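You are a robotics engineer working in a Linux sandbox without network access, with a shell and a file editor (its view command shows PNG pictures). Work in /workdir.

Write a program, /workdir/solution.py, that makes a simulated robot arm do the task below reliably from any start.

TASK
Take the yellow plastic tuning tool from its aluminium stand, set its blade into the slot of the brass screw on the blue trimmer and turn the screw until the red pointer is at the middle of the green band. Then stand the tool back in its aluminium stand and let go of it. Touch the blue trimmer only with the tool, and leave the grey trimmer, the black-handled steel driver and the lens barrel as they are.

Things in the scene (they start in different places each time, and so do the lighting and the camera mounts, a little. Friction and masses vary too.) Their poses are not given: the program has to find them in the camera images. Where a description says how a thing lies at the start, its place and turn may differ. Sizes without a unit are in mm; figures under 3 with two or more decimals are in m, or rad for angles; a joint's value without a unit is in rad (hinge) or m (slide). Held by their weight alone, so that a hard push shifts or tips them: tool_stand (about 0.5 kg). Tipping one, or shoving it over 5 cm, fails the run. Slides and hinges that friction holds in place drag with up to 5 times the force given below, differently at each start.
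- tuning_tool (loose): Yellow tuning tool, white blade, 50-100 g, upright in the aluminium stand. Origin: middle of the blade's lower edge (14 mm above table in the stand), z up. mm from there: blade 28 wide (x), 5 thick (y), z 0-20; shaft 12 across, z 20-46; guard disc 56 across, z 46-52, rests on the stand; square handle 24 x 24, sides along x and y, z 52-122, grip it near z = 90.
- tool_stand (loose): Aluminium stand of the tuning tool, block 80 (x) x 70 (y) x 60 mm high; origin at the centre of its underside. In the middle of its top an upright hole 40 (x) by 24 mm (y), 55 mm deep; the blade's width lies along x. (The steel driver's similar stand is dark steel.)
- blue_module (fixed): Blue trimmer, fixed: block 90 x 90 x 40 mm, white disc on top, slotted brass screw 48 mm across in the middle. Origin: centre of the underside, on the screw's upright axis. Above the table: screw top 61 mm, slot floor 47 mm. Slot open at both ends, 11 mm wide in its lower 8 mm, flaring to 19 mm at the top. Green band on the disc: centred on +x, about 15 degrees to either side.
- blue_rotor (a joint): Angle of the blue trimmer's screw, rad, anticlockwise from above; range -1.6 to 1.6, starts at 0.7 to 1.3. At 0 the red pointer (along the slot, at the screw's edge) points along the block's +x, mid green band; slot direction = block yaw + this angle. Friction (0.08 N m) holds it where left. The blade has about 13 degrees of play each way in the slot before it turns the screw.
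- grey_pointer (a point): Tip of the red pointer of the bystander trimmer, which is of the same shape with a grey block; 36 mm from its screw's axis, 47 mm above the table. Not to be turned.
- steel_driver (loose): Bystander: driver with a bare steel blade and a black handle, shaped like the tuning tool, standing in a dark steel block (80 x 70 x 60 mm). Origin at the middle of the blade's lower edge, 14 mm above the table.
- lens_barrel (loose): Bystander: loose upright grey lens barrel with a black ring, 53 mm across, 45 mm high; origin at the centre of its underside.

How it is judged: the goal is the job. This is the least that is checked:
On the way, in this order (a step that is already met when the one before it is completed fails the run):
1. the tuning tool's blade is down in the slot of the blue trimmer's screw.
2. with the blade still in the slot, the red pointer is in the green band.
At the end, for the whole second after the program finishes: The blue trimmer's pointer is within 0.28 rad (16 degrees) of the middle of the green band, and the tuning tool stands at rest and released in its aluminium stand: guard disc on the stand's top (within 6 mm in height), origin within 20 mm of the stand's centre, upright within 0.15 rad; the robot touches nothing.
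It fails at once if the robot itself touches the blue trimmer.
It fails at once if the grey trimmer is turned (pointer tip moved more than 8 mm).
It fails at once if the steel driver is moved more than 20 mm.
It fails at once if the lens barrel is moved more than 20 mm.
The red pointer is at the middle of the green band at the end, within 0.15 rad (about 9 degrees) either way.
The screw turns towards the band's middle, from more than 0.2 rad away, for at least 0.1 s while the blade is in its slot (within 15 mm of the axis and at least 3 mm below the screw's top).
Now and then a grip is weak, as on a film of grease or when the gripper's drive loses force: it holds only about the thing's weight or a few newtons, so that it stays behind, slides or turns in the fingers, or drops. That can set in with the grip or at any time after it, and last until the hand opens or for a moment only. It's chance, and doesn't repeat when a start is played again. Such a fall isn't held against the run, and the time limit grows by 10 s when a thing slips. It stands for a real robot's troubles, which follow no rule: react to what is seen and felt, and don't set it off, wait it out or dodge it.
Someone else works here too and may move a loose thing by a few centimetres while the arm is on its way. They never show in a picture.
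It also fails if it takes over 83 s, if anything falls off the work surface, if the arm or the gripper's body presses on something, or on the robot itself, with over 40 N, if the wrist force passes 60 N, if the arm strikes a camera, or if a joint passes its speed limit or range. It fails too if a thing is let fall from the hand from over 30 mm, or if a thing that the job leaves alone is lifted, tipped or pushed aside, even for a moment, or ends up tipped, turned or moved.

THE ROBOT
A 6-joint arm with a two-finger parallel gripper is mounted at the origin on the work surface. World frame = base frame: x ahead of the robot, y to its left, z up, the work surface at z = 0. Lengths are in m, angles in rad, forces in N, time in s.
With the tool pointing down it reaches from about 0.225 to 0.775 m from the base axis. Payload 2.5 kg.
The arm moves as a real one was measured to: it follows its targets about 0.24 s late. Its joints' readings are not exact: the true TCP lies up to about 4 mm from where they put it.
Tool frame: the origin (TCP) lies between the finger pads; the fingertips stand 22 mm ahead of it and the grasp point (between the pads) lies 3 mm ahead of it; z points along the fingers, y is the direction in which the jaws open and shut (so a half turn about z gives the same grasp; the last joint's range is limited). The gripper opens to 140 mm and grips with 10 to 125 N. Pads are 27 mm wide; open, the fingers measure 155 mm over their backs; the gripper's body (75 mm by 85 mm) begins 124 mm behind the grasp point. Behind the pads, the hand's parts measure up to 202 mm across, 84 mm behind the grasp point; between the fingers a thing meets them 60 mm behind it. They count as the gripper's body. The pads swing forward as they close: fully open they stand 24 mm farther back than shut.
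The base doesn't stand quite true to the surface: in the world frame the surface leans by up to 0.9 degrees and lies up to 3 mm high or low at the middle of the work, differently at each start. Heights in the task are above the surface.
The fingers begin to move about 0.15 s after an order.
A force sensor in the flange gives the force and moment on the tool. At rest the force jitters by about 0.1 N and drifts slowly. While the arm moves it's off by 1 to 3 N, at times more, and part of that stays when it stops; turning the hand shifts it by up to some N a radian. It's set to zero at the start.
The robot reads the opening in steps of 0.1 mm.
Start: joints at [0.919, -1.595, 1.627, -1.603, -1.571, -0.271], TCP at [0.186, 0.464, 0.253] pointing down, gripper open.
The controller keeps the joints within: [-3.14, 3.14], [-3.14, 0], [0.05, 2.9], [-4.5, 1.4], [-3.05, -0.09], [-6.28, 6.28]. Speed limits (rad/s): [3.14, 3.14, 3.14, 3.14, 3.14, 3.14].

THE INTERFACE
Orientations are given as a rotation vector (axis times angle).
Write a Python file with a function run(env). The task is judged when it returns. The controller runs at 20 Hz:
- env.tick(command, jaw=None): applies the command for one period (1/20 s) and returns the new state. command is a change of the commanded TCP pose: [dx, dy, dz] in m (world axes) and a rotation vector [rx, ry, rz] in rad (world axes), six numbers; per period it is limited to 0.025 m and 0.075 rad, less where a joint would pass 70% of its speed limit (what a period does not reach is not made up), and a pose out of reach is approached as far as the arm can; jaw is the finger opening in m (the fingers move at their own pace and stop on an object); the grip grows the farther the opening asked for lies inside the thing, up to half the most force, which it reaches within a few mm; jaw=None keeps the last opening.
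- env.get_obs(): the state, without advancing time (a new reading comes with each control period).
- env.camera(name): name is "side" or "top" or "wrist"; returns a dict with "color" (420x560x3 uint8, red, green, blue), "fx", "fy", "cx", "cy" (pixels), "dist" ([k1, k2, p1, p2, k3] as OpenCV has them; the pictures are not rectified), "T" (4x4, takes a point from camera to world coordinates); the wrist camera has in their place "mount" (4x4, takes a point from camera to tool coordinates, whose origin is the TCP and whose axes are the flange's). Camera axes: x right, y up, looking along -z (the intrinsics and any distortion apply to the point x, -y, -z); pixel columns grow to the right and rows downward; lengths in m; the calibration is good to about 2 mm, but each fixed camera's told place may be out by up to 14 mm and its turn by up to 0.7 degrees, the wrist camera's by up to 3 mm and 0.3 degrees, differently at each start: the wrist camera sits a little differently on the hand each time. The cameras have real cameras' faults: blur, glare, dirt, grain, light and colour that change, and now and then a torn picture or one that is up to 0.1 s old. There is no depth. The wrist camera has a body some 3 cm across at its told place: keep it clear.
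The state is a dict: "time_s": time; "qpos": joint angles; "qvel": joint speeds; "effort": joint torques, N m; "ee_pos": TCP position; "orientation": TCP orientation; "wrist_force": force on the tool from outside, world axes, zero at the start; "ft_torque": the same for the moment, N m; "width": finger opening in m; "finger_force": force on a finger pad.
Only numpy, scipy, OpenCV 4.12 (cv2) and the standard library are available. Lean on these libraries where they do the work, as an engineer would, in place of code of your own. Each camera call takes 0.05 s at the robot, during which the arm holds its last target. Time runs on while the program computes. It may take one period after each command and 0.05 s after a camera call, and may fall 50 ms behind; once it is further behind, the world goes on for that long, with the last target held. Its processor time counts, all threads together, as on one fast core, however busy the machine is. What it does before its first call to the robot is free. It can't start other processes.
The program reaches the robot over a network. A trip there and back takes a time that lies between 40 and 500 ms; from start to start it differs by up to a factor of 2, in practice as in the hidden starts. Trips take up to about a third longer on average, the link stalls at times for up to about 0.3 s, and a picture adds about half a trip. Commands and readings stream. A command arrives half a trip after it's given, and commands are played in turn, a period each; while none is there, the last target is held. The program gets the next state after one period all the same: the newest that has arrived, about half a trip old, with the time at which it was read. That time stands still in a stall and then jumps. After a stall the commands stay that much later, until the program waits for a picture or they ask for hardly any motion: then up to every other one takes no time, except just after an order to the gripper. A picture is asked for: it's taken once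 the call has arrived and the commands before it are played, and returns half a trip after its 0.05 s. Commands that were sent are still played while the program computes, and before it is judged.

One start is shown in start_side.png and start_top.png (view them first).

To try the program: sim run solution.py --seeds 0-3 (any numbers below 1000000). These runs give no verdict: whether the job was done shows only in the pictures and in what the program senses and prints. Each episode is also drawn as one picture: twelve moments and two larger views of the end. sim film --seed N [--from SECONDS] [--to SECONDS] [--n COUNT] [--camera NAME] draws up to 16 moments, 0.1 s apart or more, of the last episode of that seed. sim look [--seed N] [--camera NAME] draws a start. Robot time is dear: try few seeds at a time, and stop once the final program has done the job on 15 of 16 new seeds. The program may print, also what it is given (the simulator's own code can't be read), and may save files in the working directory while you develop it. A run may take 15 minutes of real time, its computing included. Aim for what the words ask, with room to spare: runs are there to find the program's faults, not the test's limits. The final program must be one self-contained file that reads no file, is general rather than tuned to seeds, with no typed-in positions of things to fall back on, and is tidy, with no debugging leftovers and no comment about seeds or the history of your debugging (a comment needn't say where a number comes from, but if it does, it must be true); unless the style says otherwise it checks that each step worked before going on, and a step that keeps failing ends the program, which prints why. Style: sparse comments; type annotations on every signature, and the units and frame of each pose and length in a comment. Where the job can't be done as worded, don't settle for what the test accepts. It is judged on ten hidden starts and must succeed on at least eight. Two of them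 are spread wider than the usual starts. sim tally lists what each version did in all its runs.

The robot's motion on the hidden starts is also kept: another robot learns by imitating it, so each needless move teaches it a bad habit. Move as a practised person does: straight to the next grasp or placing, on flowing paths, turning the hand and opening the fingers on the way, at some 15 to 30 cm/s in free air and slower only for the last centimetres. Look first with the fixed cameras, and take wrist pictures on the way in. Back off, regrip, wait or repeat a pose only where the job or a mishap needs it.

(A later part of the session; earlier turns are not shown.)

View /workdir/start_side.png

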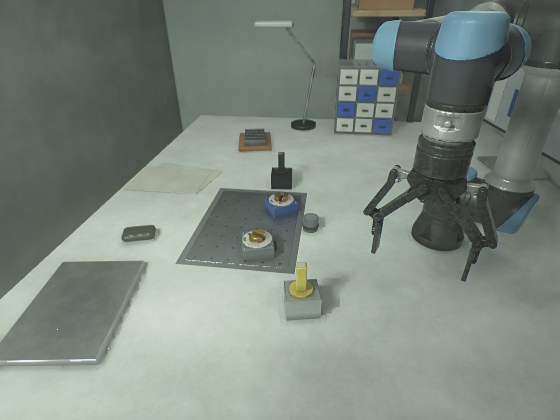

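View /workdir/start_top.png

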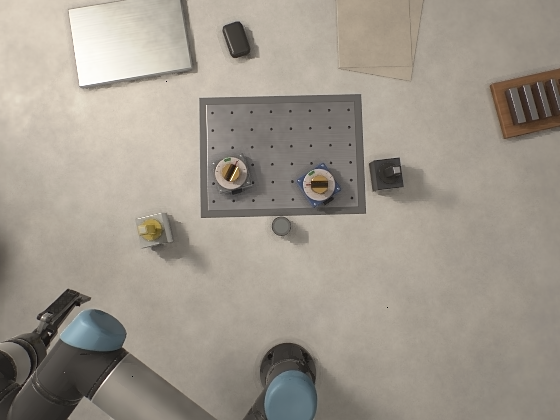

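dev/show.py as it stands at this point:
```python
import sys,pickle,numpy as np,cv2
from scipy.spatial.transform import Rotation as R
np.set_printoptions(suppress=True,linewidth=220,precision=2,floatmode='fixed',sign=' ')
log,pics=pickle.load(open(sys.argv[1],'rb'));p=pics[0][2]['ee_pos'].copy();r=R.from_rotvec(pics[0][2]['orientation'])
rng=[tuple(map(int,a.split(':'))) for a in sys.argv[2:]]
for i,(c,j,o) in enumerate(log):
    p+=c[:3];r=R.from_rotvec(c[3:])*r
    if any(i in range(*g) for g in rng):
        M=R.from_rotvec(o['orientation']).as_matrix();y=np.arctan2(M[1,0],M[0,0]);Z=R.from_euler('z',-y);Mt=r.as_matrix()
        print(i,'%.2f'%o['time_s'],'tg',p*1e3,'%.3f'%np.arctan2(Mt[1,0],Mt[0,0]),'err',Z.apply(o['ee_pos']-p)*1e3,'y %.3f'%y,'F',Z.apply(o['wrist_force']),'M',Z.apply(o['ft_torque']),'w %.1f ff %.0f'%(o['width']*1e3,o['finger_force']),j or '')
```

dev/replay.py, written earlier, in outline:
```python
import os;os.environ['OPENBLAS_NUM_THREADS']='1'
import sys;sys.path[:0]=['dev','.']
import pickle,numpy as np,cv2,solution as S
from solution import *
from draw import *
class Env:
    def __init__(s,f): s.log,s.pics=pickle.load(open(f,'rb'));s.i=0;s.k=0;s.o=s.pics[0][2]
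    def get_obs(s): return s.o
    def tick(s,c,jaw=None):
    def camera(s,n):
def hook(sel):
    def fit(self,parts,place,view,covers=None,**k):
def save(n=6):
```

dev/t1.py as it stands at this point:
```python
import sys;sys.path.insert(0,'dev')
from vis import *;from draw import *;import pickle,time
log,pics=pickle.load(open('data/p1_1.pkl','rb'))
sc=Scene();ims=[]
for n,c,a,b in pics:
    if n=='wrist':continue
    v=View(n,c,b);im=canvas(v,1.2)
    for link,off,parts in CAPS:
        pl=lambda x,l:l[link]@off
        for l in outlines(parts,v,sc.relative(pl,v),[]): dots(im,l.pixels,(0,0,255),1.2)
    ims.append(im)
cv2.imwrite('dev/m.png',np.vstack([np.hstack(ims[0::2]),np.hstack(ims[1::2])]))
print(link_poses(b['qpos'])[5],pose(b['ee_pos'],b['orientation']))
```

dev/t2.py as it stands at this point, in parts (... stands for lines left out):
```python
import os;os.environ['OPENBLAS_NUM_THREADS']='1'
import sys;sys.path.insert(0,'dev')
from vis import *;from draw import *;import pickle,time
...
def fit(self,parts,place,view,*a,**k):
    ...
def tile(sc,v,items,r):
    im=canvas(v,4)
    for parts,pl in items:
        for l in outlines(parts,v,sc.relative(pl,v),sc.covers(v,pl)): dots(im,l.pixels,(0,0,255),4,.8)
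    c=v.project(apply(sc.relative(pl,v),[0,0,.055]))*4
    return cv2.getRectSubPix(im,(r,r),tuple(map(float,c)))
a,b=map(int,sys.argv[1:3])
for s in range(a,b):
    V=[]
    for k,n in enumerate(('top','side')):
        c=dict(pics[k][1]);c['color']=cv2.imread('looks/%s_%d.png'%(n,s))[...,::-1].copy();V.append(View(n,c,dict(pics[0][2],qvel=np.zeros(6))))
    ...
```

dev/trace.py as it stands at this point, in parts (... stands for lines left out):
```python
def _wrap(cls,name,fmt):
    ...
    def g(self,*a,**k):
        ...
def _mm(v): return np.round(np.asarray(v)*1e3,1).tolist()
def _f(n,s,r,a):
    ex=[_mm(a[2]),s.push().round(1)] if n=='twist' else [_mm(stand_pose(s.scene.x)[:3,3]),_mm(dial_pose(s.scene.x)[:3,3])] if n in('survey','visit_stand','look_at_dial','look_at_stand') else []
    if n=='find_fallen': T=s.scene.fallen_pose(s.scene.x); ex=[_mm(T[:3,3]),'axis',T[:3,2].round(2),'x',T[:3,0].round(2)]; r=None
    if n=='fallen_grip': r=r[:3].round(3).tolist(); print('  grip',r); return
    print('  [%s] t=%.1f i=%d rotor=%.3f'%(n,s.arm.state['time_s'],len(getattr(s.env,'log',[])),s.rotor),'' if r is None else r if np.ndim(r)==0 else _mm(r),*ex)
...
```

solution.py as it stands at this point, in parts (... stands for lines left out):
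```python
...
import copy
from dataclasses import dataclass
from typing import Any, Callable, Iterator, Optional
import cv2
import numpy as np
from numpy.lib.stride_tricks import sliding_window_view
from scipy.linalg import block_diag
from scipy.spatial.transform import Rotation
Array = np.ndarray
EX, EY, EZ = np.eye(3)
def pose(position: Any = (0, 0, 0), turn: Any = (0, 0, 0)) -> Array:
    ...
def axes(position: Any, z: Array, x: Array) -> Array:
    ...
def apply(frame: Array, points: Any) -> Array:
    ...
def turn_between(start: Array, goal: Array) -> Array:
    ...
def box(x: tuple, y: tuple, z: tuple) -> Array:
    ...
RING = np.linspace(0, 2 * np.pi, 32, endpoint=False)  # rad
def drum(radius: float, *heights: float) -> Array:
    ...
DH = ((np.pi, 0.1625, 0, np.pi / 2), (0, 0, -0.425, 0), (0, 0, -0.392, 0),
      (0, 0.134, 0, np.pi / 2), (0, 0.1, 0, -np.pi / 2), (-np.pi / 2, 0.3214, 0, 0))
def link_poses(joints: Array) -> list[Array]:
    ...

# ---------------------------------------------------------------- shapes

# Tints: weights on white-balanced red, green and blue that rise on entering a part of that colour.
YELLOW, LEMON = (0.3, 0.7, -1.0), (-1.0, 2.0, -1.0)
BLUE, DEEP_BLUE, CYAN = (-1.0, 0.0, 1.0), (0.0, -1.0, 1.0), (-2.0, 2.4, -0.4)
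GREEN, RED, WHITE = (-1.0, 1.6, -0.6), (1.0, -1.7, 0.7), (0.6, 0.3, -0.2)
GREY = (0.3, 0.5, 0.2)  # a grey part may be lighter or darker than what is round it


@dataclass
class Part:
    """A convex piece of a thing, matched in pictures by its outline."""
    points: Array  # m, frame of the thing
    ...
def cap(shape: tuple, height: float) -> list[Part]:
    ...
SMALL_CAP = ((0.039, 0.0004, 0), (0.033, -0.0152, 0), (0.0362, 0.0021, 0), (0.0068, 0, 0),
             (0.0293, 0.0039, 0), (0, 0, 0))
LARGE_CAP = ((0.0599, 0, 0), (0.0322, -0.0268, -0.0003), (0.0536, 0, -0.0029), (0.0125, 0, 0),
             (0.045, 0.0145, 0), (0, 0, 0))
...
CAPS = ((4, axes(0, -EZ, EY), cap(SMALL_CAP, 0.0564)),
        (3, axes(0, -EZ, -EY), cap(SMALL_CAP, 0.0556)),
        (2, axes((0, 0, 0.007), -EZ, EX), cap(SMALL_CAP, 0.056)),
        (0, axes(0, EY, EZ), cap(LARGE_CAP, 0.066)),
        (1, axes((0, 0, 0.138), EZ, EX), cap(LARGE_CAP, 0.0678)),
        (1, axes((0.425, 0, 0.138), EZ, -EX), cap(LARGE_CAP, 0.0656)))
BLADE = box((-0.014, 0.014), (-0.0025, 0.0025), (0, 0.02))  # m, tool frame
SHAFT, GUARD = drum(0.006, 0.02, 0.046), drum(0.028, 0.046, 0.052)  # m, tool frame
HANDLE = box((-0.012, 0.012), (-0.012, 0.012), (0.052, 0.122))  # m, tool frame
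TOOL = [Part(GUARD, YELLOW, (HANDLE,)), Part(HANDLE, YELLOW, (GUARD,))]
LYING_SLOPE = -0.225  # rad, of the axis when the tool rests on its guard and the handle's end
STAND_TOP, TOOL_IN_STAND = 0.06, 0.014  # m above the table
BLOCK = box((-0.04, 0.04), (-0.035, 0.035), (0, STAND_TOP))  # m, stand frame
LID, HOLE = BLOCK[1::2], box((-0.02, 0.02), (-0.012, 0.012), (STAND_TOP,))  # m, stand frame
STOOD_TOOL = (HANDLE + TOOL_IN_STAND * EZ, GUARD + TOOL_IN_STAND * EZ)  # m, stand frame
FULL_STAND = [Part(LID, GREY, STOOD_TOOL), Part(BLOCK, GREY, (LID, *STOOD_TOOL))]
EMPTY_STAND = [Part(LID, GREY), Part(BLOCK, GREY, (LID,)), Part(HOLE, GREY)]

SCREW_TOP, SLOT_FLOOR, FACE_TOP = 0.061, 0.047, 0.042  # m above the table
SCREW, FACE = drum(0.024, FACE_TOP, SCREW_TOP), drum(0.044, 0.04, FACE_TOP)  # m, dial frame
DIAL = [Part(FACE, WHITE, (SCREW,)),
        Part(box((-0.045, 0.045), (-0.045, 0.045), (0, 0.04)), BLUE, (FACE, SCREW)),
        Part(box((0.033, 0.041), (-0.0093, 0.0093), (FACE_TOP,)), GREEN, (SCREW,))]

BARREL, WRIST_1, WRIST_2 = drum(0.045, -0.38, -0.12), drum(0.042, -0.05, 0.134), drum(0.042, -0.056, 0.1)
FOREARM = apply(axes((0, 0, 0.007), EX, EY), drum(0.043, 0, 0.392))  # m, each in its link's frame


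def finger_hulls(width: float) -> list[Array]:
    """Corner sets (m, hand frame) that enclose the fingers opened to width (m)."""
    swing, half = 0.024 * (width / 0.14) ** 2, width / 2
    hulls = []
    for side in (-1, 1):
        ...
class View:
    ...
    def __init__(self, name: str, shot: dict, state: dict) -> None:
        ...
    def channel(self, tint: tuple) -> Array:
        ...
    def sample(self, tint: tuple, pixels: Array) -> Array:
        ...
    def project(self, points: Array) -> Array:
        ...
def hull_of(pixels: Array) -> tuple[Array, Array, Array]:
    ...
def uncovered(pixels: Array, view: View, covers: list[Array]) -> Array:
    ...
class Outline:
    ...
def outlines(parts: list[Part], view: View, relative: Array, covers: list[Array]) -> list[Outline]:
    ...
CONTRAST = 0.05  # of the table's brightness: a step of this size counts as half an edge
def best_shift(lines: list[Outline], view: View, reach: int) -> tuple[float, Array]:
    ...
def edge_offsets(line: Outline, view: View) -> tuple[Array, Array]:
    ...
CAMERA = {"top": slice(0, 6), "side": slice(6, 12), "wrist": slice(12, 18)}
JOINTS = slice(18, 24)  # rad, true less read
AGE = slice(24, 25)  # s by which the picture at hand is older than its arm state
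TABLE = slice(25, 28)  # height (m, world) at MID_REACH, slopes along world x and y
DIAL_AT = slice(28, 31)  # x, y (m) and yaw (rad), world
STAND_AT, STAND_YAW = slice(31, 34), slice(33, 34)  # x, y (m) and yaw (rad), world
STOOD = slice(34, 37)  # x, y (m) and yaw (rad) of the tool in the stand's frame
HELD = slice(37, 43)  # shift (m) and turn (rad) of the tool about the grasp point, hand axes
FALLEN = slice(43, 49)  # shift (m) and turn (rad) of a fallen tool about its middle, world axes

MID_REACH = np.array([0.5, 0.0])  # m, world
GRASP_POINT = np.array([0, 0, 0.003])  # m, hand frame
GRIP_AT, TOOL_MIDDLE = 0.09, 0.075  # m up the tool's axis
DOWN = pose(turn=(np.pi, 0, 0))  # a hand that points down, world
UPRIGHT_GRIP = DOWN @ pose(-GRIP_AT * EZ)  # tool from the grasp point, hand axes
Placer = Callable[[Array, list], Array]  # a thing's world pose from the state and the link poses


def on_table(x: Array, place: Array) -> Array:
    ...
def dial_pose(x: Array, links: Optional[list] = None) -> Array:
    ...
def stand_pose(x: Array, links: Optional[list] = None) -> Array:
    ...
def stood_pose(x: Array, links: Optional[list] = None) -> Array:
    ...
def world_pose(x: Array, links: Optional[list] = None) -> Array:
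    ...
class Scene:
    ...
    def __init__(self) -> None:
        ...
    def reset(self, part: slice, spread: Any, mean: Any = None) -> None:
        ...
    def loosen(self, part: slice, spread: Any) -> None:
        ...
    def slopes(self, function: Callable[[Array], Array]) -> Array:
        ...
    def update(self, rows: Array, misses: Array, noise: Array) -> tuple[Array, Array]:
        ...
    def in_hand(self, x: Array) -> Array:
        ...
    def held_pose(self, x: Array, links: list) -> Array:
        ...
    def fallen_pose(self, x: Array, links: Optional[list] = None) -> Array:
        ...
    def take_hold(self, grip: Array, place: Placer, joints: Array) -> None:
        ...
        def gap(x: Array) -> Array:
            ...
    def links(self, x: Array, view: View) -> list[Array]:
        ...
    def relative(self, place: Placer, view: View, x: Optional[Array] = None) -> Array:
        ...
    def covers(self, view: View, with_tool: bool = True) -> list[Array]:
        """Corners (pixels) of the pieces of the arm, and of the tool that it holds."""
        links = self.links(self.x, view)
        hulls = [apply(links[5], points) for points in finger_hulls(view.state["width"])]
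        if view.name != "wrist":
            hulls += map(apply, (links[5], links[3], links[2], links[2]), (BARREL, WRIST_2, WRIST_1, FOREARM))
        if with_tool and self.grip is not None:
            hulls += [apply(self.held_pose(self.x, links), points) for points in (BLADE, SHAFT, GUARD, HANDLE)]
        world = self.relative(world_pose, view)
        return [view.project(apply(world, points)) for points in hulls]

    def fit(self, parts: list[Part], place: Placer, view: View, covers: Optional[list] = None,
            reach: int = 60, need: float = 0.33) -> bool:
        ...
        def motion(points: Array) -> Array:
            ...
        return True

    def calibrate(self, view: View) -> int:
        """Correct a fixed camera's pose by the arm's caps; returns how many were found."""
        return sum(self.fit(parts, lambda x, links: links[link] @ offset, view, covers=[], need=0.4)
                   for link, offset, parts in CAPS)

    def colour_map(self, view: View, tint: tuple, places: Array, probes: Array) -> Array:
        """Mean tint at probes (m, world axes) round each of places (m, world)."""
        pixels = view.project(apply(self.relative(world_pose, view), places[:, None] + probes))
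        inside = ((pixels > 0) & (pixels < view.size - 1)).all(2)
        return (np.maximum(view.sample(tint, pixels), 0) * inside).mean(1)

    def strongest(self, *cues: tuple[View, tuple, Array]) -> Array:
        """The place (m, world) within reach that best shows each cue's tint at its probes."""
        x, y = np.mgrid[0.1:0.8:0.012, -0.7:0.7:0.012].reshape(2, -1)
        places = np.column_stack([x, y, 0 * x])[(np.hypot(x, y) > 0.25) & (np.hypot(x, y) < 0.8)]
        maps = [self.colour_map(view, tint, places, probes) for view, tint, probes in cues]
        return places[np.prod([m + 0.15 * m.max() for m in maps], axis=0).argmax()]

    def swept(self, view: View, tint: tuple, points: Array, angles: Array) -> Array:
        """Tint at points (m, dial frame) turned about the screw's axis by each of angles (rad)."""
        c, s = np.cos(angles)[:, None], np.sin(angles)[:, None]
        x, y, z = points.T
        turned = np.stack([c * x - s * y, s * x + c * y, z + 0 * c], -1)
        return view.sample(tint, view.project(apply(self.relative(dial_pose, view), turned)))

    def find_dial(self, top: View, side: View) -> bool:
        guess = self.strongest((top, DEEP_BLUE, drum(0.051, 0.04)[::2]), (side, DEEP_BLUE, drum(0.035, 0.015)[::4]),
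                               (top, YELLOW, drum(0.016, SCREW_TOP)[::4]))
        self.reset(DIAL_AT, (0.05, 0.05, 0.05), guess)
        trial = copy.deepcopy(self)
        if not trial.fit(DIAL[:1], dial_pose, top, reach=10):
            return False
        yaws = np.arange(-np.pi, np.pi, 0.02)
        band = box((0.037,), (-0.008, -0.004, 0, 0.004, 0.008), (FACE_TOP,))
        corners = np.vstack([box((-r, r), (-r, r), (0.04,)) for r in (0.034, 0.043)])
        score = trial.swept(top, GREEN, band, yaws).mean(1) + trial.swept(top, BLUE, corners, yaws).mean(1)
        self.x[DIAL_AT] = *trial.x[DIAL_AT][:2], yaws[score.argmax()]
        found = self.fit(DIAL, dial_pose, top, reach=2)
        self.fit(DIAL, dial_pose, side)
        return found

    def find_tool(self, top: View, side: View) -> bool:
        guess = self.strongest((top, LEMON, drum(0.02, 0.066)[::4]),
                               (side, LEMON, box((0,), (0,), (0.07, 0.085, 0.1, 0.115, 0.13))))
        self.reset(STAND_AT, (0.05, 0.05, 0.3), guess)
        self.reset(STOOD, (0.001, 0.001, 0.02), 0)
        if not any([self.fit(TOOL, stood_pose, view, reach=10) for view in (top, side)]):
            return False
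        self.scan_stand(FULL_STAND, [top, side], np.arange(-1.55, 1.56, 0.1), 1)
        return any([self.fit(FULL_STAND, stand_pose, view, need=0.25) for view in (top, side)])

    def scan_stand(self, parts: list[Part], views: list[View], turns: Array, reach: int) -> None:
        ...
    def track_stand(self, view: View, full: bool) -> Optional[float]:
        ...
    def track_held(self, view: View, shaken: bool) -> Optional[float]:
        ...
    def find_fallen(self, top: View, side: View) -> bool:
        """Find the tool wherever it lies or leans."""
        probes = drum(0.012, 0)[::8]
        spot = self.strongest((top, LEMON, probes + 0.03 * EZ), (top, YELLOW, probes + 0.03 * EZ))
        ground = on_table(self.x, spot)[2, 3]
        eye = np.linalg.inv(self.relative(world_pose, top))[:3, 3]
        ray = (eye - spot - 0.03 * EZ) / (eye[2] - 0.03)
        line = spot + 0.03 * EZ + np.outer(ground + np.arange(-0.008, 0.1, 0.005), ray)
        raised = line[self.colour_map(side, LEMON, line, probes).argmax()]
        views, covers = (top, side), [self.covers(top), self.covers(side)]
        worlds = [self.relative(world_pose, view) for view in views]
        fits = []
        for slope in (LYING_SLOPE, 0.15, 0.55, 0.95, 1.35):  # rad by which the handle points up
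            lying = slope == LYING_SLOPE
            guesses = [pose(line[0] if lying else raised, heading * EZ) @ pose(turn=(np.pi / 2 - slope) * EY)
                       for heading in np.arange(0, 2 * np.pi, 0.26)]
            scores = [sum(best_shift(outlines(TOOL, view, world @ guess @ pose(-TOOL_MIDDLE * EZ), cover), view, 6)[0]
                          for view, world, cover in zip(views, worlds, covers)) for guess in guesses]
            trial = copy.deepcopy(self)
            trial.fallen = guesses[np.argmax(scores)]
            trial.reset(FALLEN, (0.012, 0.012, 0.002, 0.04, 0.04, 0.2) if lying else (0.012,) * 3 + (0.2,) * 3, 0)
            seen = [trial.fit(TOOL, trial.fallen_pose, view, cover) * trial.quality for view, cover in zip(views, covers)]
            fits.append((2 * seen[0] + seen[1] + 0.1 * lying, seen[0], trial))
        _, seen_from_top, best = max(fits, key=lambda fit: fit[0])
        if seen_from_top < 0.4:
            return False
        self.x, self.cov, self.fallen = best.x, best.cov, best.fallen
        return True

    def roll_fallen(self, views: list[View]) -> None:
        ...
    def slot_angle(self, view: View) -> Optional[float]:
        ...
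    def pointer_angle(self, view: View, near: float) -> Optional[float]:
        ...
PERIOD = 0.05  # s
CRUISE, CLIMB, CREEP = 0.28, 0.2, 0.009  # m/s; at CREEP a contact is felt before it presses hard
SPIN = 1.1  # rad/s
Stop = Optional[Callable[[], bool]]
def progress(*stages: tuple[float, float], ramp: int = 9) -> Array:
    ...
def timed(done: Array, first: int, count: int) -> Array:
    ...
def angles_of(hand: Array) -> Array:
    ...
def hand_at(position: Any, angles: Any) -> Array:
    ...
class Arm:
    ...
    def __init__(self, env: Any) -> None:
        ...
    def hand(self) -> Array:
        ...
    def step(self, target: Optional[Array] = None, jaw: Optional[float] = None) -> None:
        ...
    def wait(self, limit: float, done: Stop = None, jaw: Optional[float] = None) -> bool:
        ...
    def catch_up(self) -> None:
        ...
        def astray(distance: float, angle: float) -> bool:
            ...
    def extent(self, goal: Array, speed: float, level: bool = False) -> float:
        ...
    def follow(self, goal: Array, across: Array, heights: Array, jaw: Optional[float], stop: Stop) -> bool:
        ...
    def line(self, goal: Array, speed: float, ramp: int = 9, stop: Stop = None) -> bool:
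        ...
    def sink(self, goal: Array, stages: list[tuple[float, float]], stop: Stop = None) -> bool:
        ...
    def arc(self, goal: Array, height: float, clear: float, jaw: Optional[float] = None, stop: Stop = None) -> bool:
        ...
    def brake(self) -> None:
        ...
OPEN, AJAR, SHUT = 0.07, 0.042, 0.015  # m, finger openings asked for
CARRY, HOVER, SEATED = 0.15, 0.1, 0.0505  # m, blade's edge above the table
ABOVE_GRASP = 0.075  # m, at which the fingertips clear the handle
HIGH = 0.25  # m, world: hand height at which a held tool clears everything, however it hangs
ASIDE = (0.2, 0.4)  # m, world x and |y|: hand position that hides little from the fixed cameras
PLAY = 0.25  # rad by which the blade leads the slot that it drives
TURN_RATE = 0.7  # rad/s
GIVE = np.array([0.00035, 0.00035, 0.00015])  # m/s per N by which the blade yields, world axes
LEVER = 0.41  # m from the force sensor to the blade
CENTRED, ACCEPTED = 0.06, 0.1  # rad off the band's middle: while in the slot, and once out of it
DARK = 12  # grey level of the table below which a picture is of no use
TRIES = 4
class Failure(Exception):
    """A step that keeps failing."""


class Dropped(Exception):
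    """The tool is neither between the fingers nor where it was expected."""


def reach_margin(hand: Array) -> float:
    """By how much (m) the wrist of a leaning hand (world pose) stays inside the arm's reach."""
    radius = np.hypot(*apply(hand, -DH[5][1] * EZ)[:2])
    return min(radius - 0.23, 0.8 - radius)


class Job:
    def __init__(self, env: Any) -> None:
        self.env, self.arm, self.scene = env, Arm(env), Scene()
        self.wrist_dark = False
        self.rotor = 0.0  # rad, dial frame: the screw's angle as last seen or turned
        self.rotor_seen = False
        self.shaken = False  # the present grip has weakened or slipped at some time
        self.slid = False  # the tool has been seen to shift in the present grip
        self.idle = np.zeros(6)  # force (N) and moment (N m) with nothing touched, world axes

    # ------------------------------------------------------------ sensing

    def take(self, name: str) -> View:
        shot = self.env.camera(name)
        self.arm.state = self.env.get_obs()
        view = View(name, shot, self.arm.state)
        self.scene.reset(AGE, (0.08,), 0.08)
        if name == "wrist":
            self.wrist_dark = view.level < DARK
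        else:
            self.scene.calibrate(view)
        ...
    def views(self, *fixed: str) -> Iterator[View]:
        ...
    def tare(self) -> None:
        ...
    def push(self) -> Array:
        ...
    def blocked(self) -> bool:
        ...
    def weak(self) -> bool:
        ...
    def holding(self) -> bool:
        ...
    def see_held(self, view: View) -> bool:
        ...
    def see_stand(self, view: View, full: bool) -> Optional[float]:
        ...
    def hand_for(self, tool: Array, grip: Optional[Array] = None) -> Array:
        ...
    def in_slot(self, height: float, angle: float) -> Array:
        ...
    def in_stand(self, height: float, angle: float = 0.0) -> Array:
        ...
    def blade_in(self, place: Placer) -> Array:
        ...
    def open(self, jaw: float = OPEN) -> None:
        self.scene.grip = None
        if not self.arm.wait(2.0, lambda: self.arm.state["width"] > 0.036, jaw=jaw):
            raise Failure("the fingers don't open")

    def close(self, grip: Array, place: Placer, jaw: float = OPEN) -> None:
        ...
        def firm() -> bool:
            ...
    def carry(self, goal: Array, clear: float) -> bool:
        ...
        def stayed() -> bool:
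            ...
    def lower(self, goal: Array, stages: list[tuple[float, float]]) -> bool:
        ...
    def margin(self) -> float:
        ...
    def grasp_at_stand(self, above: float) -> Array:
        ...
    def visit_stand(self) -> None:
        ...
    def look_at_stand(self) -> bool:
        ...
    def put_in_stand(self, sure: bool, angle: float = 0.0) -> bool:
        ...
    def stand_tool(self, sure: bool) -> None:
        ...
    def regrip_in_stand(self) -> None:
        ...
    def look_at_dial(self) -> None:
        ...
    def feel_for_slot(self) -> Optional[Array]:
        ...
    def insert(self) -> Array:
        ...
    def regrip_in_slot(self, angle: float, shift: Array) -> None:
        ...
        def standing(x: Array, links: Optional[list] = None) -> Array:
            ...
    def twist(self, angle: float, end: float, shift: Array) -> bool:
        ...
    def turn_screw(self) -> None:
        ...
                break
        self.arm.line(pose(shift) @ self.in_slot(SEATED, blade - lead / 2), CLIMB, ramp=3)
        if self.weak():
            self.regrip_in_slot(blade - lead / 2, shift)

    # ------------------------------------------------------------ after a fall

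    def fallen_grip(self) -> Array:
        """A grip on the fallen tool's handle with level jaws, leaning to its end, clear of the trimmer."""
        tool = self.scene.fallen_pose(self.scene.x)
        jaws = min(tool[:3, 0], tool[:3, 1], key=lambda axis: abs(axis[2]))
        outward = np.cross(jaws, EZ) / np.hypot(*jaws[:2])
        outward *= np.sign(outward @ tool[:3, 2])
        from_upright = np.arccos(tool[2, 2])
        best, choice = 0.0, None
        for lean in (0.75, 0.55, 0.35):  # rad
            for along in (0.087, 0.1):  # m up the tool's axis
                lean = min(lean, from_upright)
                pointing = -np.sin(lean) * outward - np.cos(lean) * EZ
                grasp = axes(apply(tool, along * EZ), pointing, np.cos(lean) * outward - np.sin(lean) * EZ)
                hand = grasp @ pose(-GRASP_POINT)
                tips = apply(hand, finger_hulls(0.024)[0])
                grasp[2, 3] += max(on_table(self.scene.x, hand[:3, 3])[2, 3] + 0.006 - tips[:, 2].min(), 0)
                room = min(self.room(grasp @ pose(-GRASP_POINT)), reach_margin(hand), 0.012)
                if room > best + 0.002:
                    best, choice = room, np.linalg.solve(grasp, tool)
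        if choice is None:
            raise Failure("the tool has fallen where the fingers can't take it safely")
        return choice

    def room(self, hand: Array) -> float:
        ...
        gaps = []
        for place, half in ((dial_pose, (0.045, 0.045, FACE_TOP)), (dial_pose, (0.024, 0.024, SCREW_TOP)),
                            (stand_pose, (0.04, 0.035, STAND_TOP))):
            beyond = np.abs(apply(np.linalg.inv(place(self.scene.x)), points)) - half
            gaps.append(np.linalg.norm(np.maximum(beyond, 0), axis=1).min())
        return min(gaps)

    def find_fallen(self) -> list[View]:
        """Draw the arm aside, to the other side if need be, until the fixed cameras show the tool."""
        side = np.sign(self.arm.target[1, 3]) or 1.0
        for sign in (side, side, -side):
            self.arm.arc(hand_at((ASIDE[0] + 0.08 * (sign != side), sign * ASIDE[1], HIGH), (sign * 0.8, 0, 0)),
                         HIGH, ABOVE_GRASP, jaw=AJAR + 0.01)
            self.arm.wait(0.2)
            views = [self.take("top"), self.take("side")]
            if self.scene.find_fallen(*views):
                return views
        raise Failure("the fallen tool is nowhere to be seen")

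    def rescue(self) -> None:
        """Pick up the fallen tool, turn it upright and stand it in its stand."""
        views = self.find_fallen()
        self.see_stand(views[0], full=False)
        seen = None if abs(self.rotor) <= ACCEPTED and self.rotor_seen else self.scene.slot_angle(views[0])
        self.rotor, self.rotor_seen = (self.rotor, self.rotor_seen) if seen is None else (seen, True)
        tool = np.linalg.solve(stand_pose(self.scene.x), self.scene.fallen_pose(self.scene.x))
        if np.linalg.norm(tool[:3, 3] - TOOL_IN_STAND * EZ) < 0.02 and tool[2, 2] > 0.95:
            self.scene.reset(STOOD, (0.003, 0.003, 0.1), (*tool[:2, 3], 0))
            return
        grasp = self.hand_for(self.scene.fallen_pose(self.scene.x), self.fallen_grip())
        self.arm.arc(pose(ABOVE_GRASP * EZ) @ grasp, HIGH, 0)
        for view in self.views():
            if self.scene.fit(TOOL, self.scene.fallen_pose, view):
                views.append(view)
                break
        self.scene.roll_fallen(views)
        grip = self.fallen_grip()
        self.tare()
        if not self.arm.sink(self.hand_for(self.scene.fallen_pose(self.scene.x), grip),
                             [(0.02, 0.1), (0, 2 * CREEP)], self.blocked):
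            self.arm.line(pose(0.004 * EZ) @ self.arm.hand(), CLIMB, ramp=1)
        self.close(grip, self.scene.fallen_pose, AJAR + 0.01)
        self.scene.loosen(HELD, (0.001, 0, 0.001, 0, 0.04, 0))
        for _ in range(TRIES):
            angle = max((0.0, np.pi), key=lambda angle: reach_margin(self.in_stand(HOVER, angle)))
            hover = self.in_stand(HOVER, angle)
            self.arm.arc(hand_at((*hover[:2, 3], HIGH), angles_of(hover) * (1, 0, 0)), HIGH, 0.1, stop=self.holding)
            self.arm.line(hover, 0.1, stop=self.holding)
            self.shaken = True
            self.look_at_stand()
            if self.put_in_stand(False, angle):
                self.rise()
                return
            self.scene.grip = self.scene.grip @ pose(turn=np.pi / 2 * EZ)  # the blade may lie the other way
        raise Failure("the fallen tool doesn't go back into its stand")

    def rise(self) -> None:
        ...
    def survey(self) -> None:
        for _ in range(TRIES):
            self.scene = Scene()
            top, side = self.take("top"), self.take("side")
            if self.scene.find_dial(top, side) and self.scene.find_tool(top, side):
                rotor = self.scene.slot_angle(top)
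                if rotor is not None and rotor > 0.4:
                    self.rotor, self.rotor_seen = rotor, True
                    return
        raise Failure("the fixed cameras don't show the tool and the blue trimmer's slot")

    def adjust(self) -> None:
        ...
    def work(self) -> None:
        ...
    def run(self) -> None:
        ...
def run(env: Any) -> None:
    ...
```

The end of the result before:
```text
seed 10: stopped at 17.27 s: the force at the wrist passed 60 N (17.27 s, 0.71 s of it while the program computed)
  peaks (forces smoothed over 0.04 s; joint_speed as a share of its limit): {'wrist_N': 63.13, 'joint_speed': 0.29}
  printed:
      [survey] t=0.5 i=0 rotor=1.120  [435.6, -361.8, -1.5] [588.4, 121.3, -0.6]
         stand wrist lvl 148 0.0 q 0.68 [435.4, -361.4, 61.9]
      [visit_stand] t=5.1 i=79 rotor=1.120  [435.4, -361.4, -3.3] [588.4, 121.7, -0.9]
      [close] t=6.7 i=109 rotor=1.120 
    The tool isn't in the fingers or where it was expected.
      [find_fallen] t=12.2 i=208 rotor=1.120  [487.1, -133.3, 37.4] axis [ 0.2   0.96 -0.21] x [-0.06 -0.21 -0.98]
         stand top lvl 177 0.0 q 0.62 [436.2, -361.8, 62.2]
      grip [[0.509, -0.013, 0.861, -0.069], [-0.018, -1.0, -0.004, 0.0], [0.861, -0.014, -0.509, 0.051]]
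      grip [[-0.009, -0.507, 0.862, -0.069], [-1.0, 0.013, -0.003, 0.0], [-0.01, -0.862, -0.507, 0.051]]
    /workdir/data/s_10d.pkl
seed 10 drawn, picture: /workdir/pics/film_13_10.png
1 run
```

```bash
cd /workdir; python3 dev/show.py data/s_10d.pkl 120:150:3 270:320:2| cut -c1-200; sim film --seed 10 --from 16.3 --to 17.3 --n 4 --camera wrist; python3 dev/replay.py fallen_pose 10d
```

View /workdir/pics/film_13_10.png

```text
120 7.28 tg [ 439.67 -353.10  176.26] 0.087 err [ -3.61  -9.22 -64.07] y 0.065 F [ 0.45  0.26 -1.36] M [ 0.00  0.01 -0.01] w 23.0 ff 61 
123 7.42 tg [ 449.01 -323.09  204.43] 0.155 err [-14.63 -38.56 -72.56] y 0.066 F [ 0.53  0.50 -1.40] M [-0.03  0.02 -0.00] w 23.0 ff 61 
126 7.57 tg [ 461.15 -284.08  229.53] 0.243 err [-28.21 -72.46 -73.80] y 0.075 F [-0.10  0.09 -1.08] M [-0.12  0.04  0.01] w 23.0 ff 61 
129 7.72 tg [ 473.37 -244.82  240.97] 0.333 err [-39.67 -90.90 -56.46] y 0.118 F [-0.14 -0.73 -0.21] M [-0.14  0.06 -0.01] w 23.0 ff 61 
132 7.87 tg [ 485.59 -205.55  241.98] 0.422 err [-50.07 -97.79 -32.44] y 0.184 F [ 0.54 -0.49 -0.06] M [-0.06  0.05 -0.00] w 23.0 ff 61 
135 8.02 tg [ 497.81 -166.29  241.98] 0.511 err [-59.29 -95.83 -13.10] y 0.267 F [ 0.18 -0.36 -0.84] M [ 0.01  0.01  0.02] w 23.0 ff 61 0.032
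138 8.15 tg [ 510.03 -127.03  241.98] 0.600 err [-69.74 -95.11  -4.80] y 0.344 F [ 1.23  2.13 -0.09] M [-0.01  0.03  0.00] w 23.0 ff 61 0.032
141 8.32 tg [522.25 -87.76 241.98] 0.689 err [-75.89 -84.58  -1.19] y 0.443 F [ 0.68  0.82  1.20] M [-0.02  0.01  0.01] w 32.0 ff 0 
144 8.47 tg [534.47 -48.50 241.98] 0.779 err [-81.91 -75.70  -0.28] y 0.536 F [ 0.70 -0.20  0.51] M [ 0.01  0.01  0.01] w 32.0 ff 0 
147 8.62 tg [546.69  -9.24 241.98] 0.868 err [-89.91 -69.94  -0.04] y 0.621 F [-0.41  0.75  1.02] M [ 0.01  0.00 -0.02] w 17.9 ff 0 
270 15.72 tg [503.59 -49.74 103.60] 1.364 err [ 0.39 -0.30 22.15] y 1.364 F [-1.28  0.33  0.10] M [-0.03 -1.44 -0.04] w 52.0 ff 0 
272 16.14 tg [503.31 -49.91 102.69] 1.370 err [ 0.24 -0.24  1.81] y 1.364 F [-0.94  0.33  0.62] M [-0.03 -1.35 -0.05] w 52.0 ff 0 
274 16.25 tg [502.83 -50.21  98.06] 1.380 err [ 0.61 -0.65  5.90] y 1.364 F [-1.08  0.15  0.66] M [-0.03 -1.36 -0.04] w 52.0 ff 0 
276 16.34 tg [502.76 -50.26  89.72] 1.381 err [ 0.67 -0.71 14.00] y 1.365 F [-0.78  0.04  0.22] M [-0.04 -1.37 -0.05] w 52.0 ff 0 
278 16.45 tg [502.76 -50.26  80.47] 1.381 err [ 0.53 -0.64 22.32] y 1.368 F [-0.49  0.07  0.88] M [-0.02 -1.33 -0.04] w 52.0 ff 0 
280 16.53 tg [502.76 -50.26  71.22] 1.381 err [ 0.33 -0.47 29.19] y 1.373 F [-0.97  0.38  1.54] M [-0.04 -1.32 -0.05] w 52.0 ff 0 
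282 16.63 tg [502.76 -50.26  61.97] 1.381 err [ 0.19 -0.31 33.19] y 1.377 F [-0.85  0.20  1.26] M [-0.04 -1.35 -0.03] w 52.0 ff 0 
284 16.73 tg [502.76 -50.26  53.46] 1.381 err [ 0.10 -0.22 34.81] y 1.379 F [-1.04  0.39  1.60] M [-0.04 -1.35 -0.05] w 52.0 ff 0 
286 16.83 tg [502.76 -50.26  47.96] 1.381 err [ 0.07 -0.18 32.46] y 1.380 F [-0.63  0.53  0.72] M [-0.02 -1.36 -0.04] w 52.0 ff 0 
288 16.95 tg [502.76 -50.26  45.48] 1.381 err [ 0.03 -0.20 25.09] y 1.381 F [-1.45  0.01  0.59] M [-0.04 -1.36 -0.05] w 52.0 ff 0 
290 17.04 tg [502.76 -50.26  43.74] 1.381 err [ 0.05 -0.15 19.06] y 1.381 F [-0.61  0.59  0.13] M [-0.04 -1.36 -0.04] w 52.0 ff 0 
292 17.14 tg [502.76 -50.26  42.00] 1.381 err [ 0.02 -0.11 13.70] y 1.381 F [-0.52  1.26  4.42] M [-0.11 -0.43 -0.14] w 52.0 ff 2 
picture: /workdir/pics/part_0_10.png
The tool isn't in the fingers or where it was expected.
```

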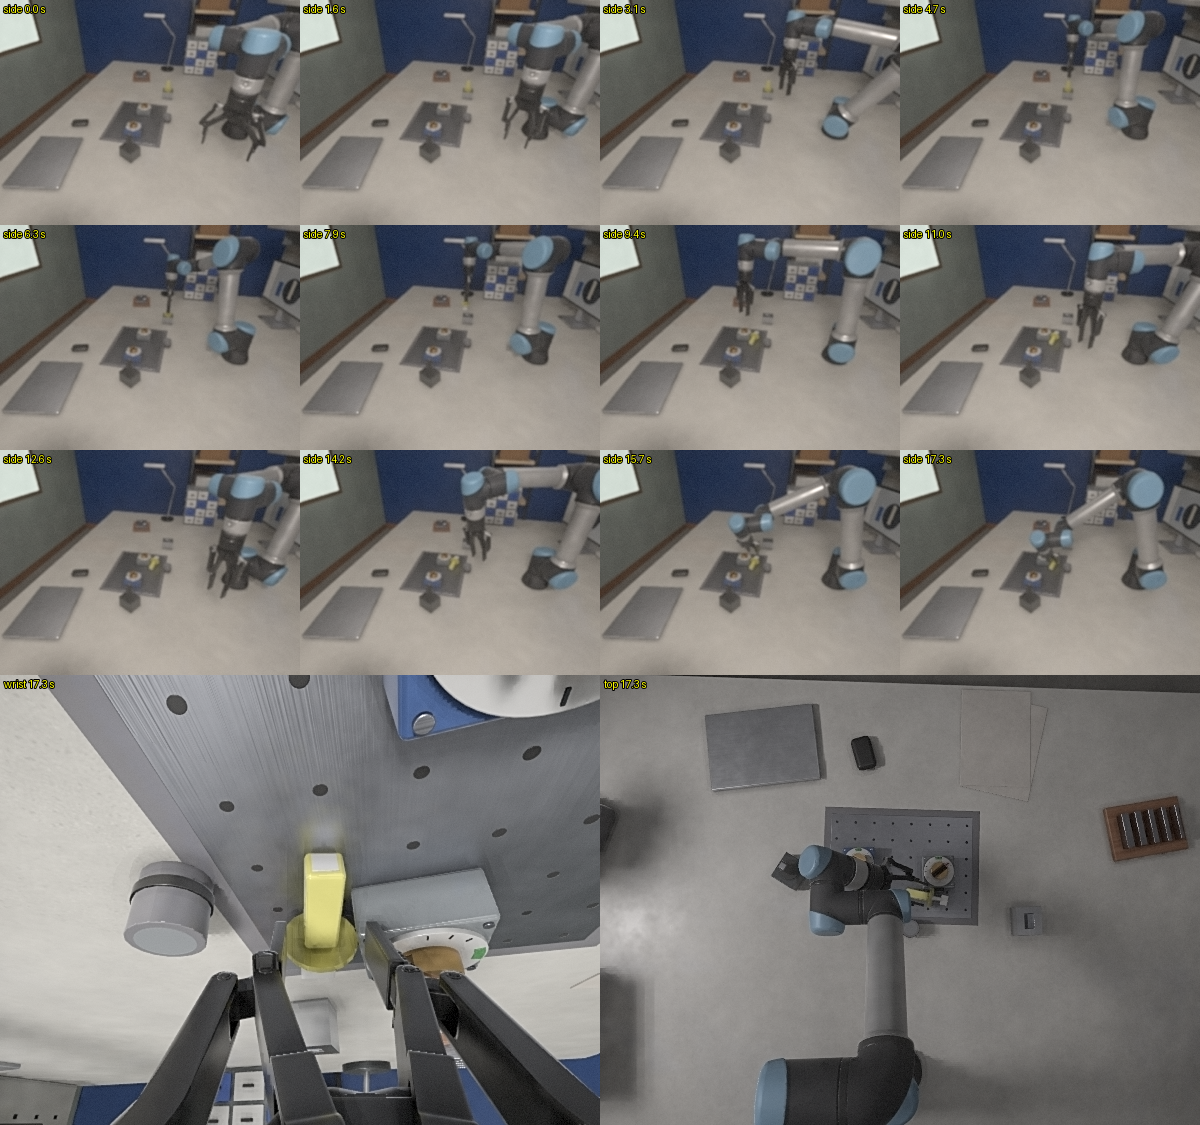

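```bash
cd /workdir; python3 - <<'E'
s=open('solution.py').read()
def rep(a,b):
    global s
    assert s.count(a)>=1,a
    s=s.replace(a,b)
def between(a,b,new):
    global s
    i=s.index(a);j=s.index(b,i);s=s[:i]+new+s[j:]
rep("""BARREL, WRIST_1, WRIST_2 = drum(0.045, -0.38, -0.12), drum(0.042, -0.05, 0.134), drum(0.042, -0.056, 0.1)
FOREARM = apply(axes((0, 0, 0.007), EX, EY), drum(0.043, 0, 0.392))  # m, each in its link's frame
""","""# Corner sets (m) round pieces of the arm, each in its link's frame.
HAND_BODY, WRIST_2, WRIST_1 = drum(0.045, -0.38, -0.12), drum(0.042, -0.056, 0.1), drum(0.042, -0.05, 0.134)
FOREARM = apply(axes((0, 0, 0.007), EX, EY), drum(0.043, 0, 0.392))


@dataclass
class Solid:
    \"\"\"An upright rounded block that the hand must keep off.\"\"\"
    base: Array  # world pose of the middle of its underside
    half: tuple  # m, half sizes along x and y within the rounding
    radius: float  # m
    height: float  # m

    def gap(self, points: Array) -> float:
        \"\"\"Least distance (m) to points (m, world).\"\"\"
        local = apply(np.linalg.inv(self.base), points)
        level = np.linalg.norm(np.maximum(np.abs(local[:, :2]) - self.half, 0), axis=1) - self.radius
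        return float(np.hypot(np.maximum(level, 0), np.maximum(local[:, 2] - self.height, 0)).min())
""")
rep("(BARREL, WRIST_2","(HAND_BODY, WRIST_2")
rep("GREY = (0.3, 0.5, 0.2)","BRASS, BLACK = (1.0, -0.5, -0.5), (-0.3, -0.5, -0.2)\nGREY = (0.3, 0.5, 0.2)")
between("    def colour_map(","    def swept(",'''    def probe(self, view: View, tint: tuple, places: Array, probes: Array) -> Array:
        """Tint at probes (m, world axes) round each of places (m, world)."""
        return view.sample(tint, view.project(apply(self.relative(world_pose, view), places[:, None] + probes)))

    def strongest(self, *cues: tuple[View, tuple, Array], places: Array = WORKSPACE) -> Array:
        """That of places (m, world) which best shows each cue's tint at its probes."""
        maps = [np.maximum(self.probe(view, tint, places, probes), 0).mean(1) for view, tint, probes in cues]
        return places[np.prod([m + 0.15 * m.max() for m in maps], axis=0).argmax()]

''')
rep("GRASP_POINT = np","""WORKSPACE = np.array([(x, y, 0) for x in np.arange(0.2, 0.8, 0.012) for y in np.arange(-0.6, 0.6, 0.012)
                      if 0.25 < np.hypot(x, y) < 0.8])  # m, world
GRASP_POINT = np""")
between("    def find_dial(","    def find_tool(",'''    def trimmer_at(self, top: View, guess: Array) -> Optional[Array]:
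        """The x, y (m) and yaw (rad) in the world of the trimmer near guess (m, world), if it is there."""
        trial = copy.deepcopy(self)
        trial.reset(DIAL_AT, (0.05, 0.05, 0.05), (*guess[:2], 0))
        if not trial.fit(DIAL[:1], dial_pose, top, reach=10):
            return None
        yaws = np.arange(-np.pi, np.pi, 0.02)
        band = box((0.037,), (-0.008, -0.004, 0, 0.004, 0.008), (FACE_TOP,))
        corners = np.vstack([box((-r, r), (-r, r), (0.04,)) for r in (0.034, 0.043)])
        score = trial.swept(top, GREEN, band, yaws).mean(1) + trial.swept(top, BLUE, corners, yaws).mean(1)
        return np.r_[trial.x[DIAL_AT][:2], yaws[score.argmax()]]

    def find_dial(self, top: View, side: View) -> bool:
        guess = self.strongest((top, DEEP_BLUE, drum(0.051, 0.04)[::2]), (side, DEEP_BLUE, drum(0.035, 0.015)[::4]),
                               (top, YELLOW, drum(0.016, SCREW_TOP)[::4]))
        place = self.trimmer_at(top, guess)
        if place is None:
            return False
        self.reset(DIAL_AT, (0.05, 0.05, 0.05), place)
        found = self.fit(DIAL, dial_pose, top, reach=2)
        self.fit(DIAL, dial_pose, side)
        return found

    def find_solids(self, top: View, side: View) -> list[Solid]:
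        """Both trimmers, the stand, the driver and the lens barrel, from pictures of the start."""
        def free(places: Array) -> Array:
            return places[np.all([np.hypot(*(places[:, :2] - place[:2]).T) > 0.065 for place in taken], axis=0)]

        taken = [self.x[DIAL_AT], self.x[STAND_AT]]
        guess = self.strongest((top, BRASS, drum(0.017, SCREW_TOP)[::4]), (side, BRASS, drum(0.015, 0.053)[::4]),
                               places=free(WORKSPACE))
        grey = self.trimmer_at(top, guess)
        taken.append(guess if grey is None else grey)
        places = free(WORKSPACE)
        places = places[uncovered(top.project(apply(self.relative(world_pose, top), places)), top, self.covers(top))]
        dark = self.probe(top, BLACK, places, drum(0.03, 0.06)[::2]).mean(1)
        dark += self.probe(side, BLACK, places, drum(0.02, 0.03, 0.05)[::4]).mean(1)
        taken.append(places[dark.argmax()])
        places = (free(places)[:, None] + box((-0.004, 0, 0.004), (-0.004, 0, 0.004), (0,))).reshape(-1, 3)
        inner, rim, outer = (self.probe(top, GREY, places, drum(r, 0.042)[::3]) for r in (0.017, 0.0255, 0.035))
        barrel = places[np.sort(inner + outer - 2 * rim)[:, :7].sum(1).argmax()]  # its black ring
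        blue, stand, grey, driver, barrel = (on_table(self.x, place) for place in (*taken, barrel))
        return [Solid(blue, (0.046, 0.046), 0, FACE_TOP), Solid(blue, (0, 0), 0.025, SCREW_TOP),
                Solid(grey, (0.046, 0.046), 0, FACE_TOP), Solid(grey, (0, 0), 0.036, SCREW_TOP),
                Solid(driver, (0, 0), 0.055, 0.066), Solid(driver, (0, 0), 0.028, 0.136),
                Solid(stand, (0.04, 0.035), 0, STAND_TOP), Solid(barrel, (0, 0), 0.029, 0.045)]

''')
rep("line[self.colour_map(side, LEMON, line, probes).argmax()]","self.strongest((side, LEMON, probes), places=line)")
between("def reach_margin(","class Job:",'''def reach_margin(hand: Array) -> float:
    """By how much (m) the arm, with a leaning hand at a world pose, stays within reach and off the table."""
    wrist = apply(hand, -DH[5][1] * EZ)
    radius = max(np.hypot(*wrist[:2]), DH[3][1])
    bearing = np.arctan2(wrist[1], wrist[0]) - np.arcsin(DH[3][1] / radius)
    sideways = np.array([-np.sin(bearing), np.cos(bearing), 0])
    offset = np.cross(hand[:3, 2], sideways)
    forearm_end = wrist - DH[4][1] * offset / np.linalg.norm(offset) - DH[3][1] * sideways
    stretch = np.linalg.norm(forearm_end - DH[0][1] * EZ)
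    return min(radius - 0.21, 0.8 - stretch, stretch - 0.17, forearm_end[2] - 0.09, np.linalg.norm(offset) - 0.25)


def room(hand: Array, jaw: float, solids: list[Solid]) -> float:
    """Least distance (m) from solids of a hand (world pose) whose fingers close from jaw (m)."""
    hulls = np.array(finger_hulls(jaw) + finger_hulls(0.024))
    share = np.linspace(0, 1, 9)[:, None, None, None, None]
    fingers = (share * hulls[:, :, None] + (1 - share) * hulls[:, None]).reshape(-1, 3)
    points = apply(hand, np.vstack([fingers, drum(0.05, -0.12, -0.16), drum(0.105, -0.2)]))
    return min(solid.gap(points) for solid in solids)


''')
between("    def fallen_grip(","    def find_fallen(self) ->",'''    def stand_angle(self, grip: Array) -> tuple[float, float]:
        """Which way round (rad, stand frame) the arm best reaches the stand in a grip, and its margin (m)."""
        def margin(angle: float) -> float:
            return min(reach_margin(self.hand_for(stand_pose(self.scene.x) @ pose(z * EZ, angle * EZ), grip))
                       for z in (TOOL_IN_STAND, HOVER))

        angle = max((0.0, np.pi), key=lambda angle: min(margin(angle), 0.1))
        return angle, margin(angle)

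    def fallen_grip(self, solids: list[Solid]) -> tuple[Array, float]:
        """A grip on the fallen tool, jaws level and hand leaning to the handle's end, and its opening (m)."""
        tool = self.scene.fallen_pose(self.scene.x)
        jaws = min(tool[:3, 0], tool[:3, 1], key=lambda axis: abs(axis[2]))
        outward = np.cross(jaws, EZ) / np.hypot(*jaws[:2])
        outward *= np.copysign(1, outward @ tool[:3, 2])
        best, choice = 0.0, None
        for lean in np.minimum((0.75, 0.55, 0.35), np.arccos(tool[2, 2])):  # rad
            pointing, ahead = -np.sin(lean) * outward - np.cos(lean) * EZ, np.cos(lean) * outward - np.sin(lean) * EZ
            for along in (0.087, 0.1, 0.11):  # m up the tool's axis
                grasp = axes(apply(tool, along * EZ), pointing, ahead)
                lowest = apply(grasp, finger_hulls(0.024)[0] - GRASP_POINT)[:, 2].min()
                grasp[2, 3] += max(on_table(self.scene.x, grasp[:3, 3])[2, 3] + 0.006 - lowest, 0)
                hand, grip = grasp @ pose(-GRASP_POINT), np.linalg.solve(grasp, tool)
                reach = min(reach_margin(hand), self.stand_angle(grip)[1], 0.008)
                for jaw in (0.05, 0.036):
                    spare = min(room(hand, jaw, solids), reach)
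                    if spare > best + 0.001:
                        best, choice = spare, (grip, jaw)
        if choice is None:
            raise Failure("the tool has fallen where the fingers can't take it safely")
        return choice

''')
rep("HIGH, ABOVE_GRASP, jaw=AJAR + 0.01)","HIGH, ABOVE_GRASP, jaw=OPEN)")
between("        grasp = self.hand_for(self.scene.fallen_pose","            hover = self.in_stand(HOVER, angle)",'''        solids = self.scene.find_solids(*self.first_views)
        self.scene.roll_fallen(views)
        grip, jaw = self.fallen_grip(solids)
        above = pose(0.1 * EZ) @ self.hand_for(self.scene.fallen_pose(self.scene.x), grip)
        self.arm.arc(above, HIGH, 0, jaw=jaw)
        for view in self.views():
            if self.scene.fit(TOOL, self.scene.fallen_pose, view):
                self.scene.roll_fallen(views + [view])
                grip, jaw = self.fallen_grip(solids)
                break
        self.arm.step(jaw=jaw)
        self.tare()
        grasp = self.hand_for(self.scene.fallen_pose(self.scene.x), grip)
        if not self.arm.sink(grasp, [(0.045, 0.1), (0, 1.3 * CREEP)], self.blocked):
            self.arm.line(pose(0.004 * EZ) @ self.arm.hand(), CLIMB, ramp=1)
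            if self.arm.target[2, 3] > grasp[2, 3] + 0.015:
                raise Dropped
        self.close(grip, self.scene.fallen_pose, jaw)
        self.scene.loosen(HELD, (0.001, 0, 0.001, 0, 0.04, 0))
        for _ in range(TRIES):
            angle = self.stand_angle(self.scene.grip)[0]
''')
rep("self.arm.state[\"width\"] > 0.036, jaw=jaw","self.arm.state[\"width\"] > 0.033, jaw=jaw")
rep("""                    self.rotor, self.rotor_seen = rotor, True
                    return""","""                    self.rotor, self.rotor_seen, self.first_views = rotor, True, [top, side]
                    return""")
rep("        self.wrist_dark = False\n","        self.first_views: list[View] = []\n        self.wrist_dark = False\n")
open('solution.py','w').write(s)
E
sed -i "s/r=r\[:3\].round(3).tolist(); print('  grip',r)/print('  grip',r[0][:3].round(3).tolist(),r[1])/" dev/trace.py
cat > dev/t4.py <<'E'
import sys;sys.path[:0]=['dev','.']
from replay import *
import time
log,pics=pickle.load(open('data/p1_1.pkl','rb'));T=[]
for s in range(*map(int,sys.argv[1:3])):
    V=[]
    for k,n in enumerate(('top','side')):
        c=dict(pics[k][1]);c['color']=cv2.imread('looks/%s_%d.png'%(n,s))[...,::-1].copy();V.append(View(n,c,dict(pics[0][2],qvel=np.zeros(6))))
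    sc=Scene();sc.reset(slice(0,12),([.02]*3+[.02]*3)*2)
    n=[sc.calibrate(v) for v in V]
    ok=sc.find_dial(*V),sc.find_tool(*V);r=sc.slot_angle(V[0]);t=time.process_time()
    so=sc.find_solids(*V)
    if not all(ok) or r is None or not .62<r<1.38 or min(n)<2: print(s,n,ok,r)
    im=canvas(V[0],1)
    for o in so:
        P=(box((-o.half[0],o.half[0]),(-o.half[1],o.half[1]),(0,))[:,None]+drum(o.radius,o.height)).reshape(-1,3)
        px=V[0].project(apply(sc.relative(world_pose,V[0])@o.base,P));cv2.polylines(im,[np.int32(cv2.convexHull(np.float32(px)).round())],True,(0,0,255))
    T.append(im[90:260,105:465])
print(time.process_time()-t)
cv2.imwrite('dev/m.png',np.vstack([np.hstack(T[i:i+5]) for i in range(0,len(T),5)]))
E
python3 dev/t4.py 0 50
```

View /workdir/dev/m.png

```text
Traceback (most recent call last):
  File "/workdir/dev/t4.py", line 12, in <module>
    so=sc.find_solids(*V)
  File "/workdir/solution.py", line 519, in find_solids
    inner, rim, outer = (self.probe(top, GREY, places, drum(r, 0.042)[::3]) for r in (0.017, 0.0255, 0.035))
    ^^^^^^^^^^^^^^^^^
  File "/workdir/solution.py", line 519, in <genexpr>
    inner, rim, outer = (self.probe(top, GREY, places, drum(r, 0.042)[::3]) for r in (0.017, 0.0255, 0.035))
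                         ~~~~~~~~~~^^^^^^^^^^^^^^^^^^^^^^^^^^^^^^^^^^^^^^^^
  File "/workdir/solution.py", line 466, in probe
    return view.sample(tint, view.project(apply(self.relative(world_pose, view), places[:, None] + probes)))
           ~~~~~~~~~~~^^^^^^^^^^^^^^^^^^^^^^^^^^^^^^^^^^^^^^^^^^^^^^^^^^^^^^^^^^^^^^^^^^^^^^^^^^^^^^^^^^^^^^
  File "/workdir/solution.py", line 197, in sample
    values = cv2.remap(self.channel(tint), grid, None, cv2.INTER_LINEAR, borderMode=cv2.BORDER_REPLICATE)
cv2.error: OpenCV(4.12.0) /io/opencv/modules/imgproc/src/imgwarp.cpp:1713: error: (-215:Assertion failed) dst.cols < SHRT_MAX && dst.rows < SHRT_MAX && src.cols < SHRT_MAX && src.rows < SHRT_MAX in function 'remap'
```

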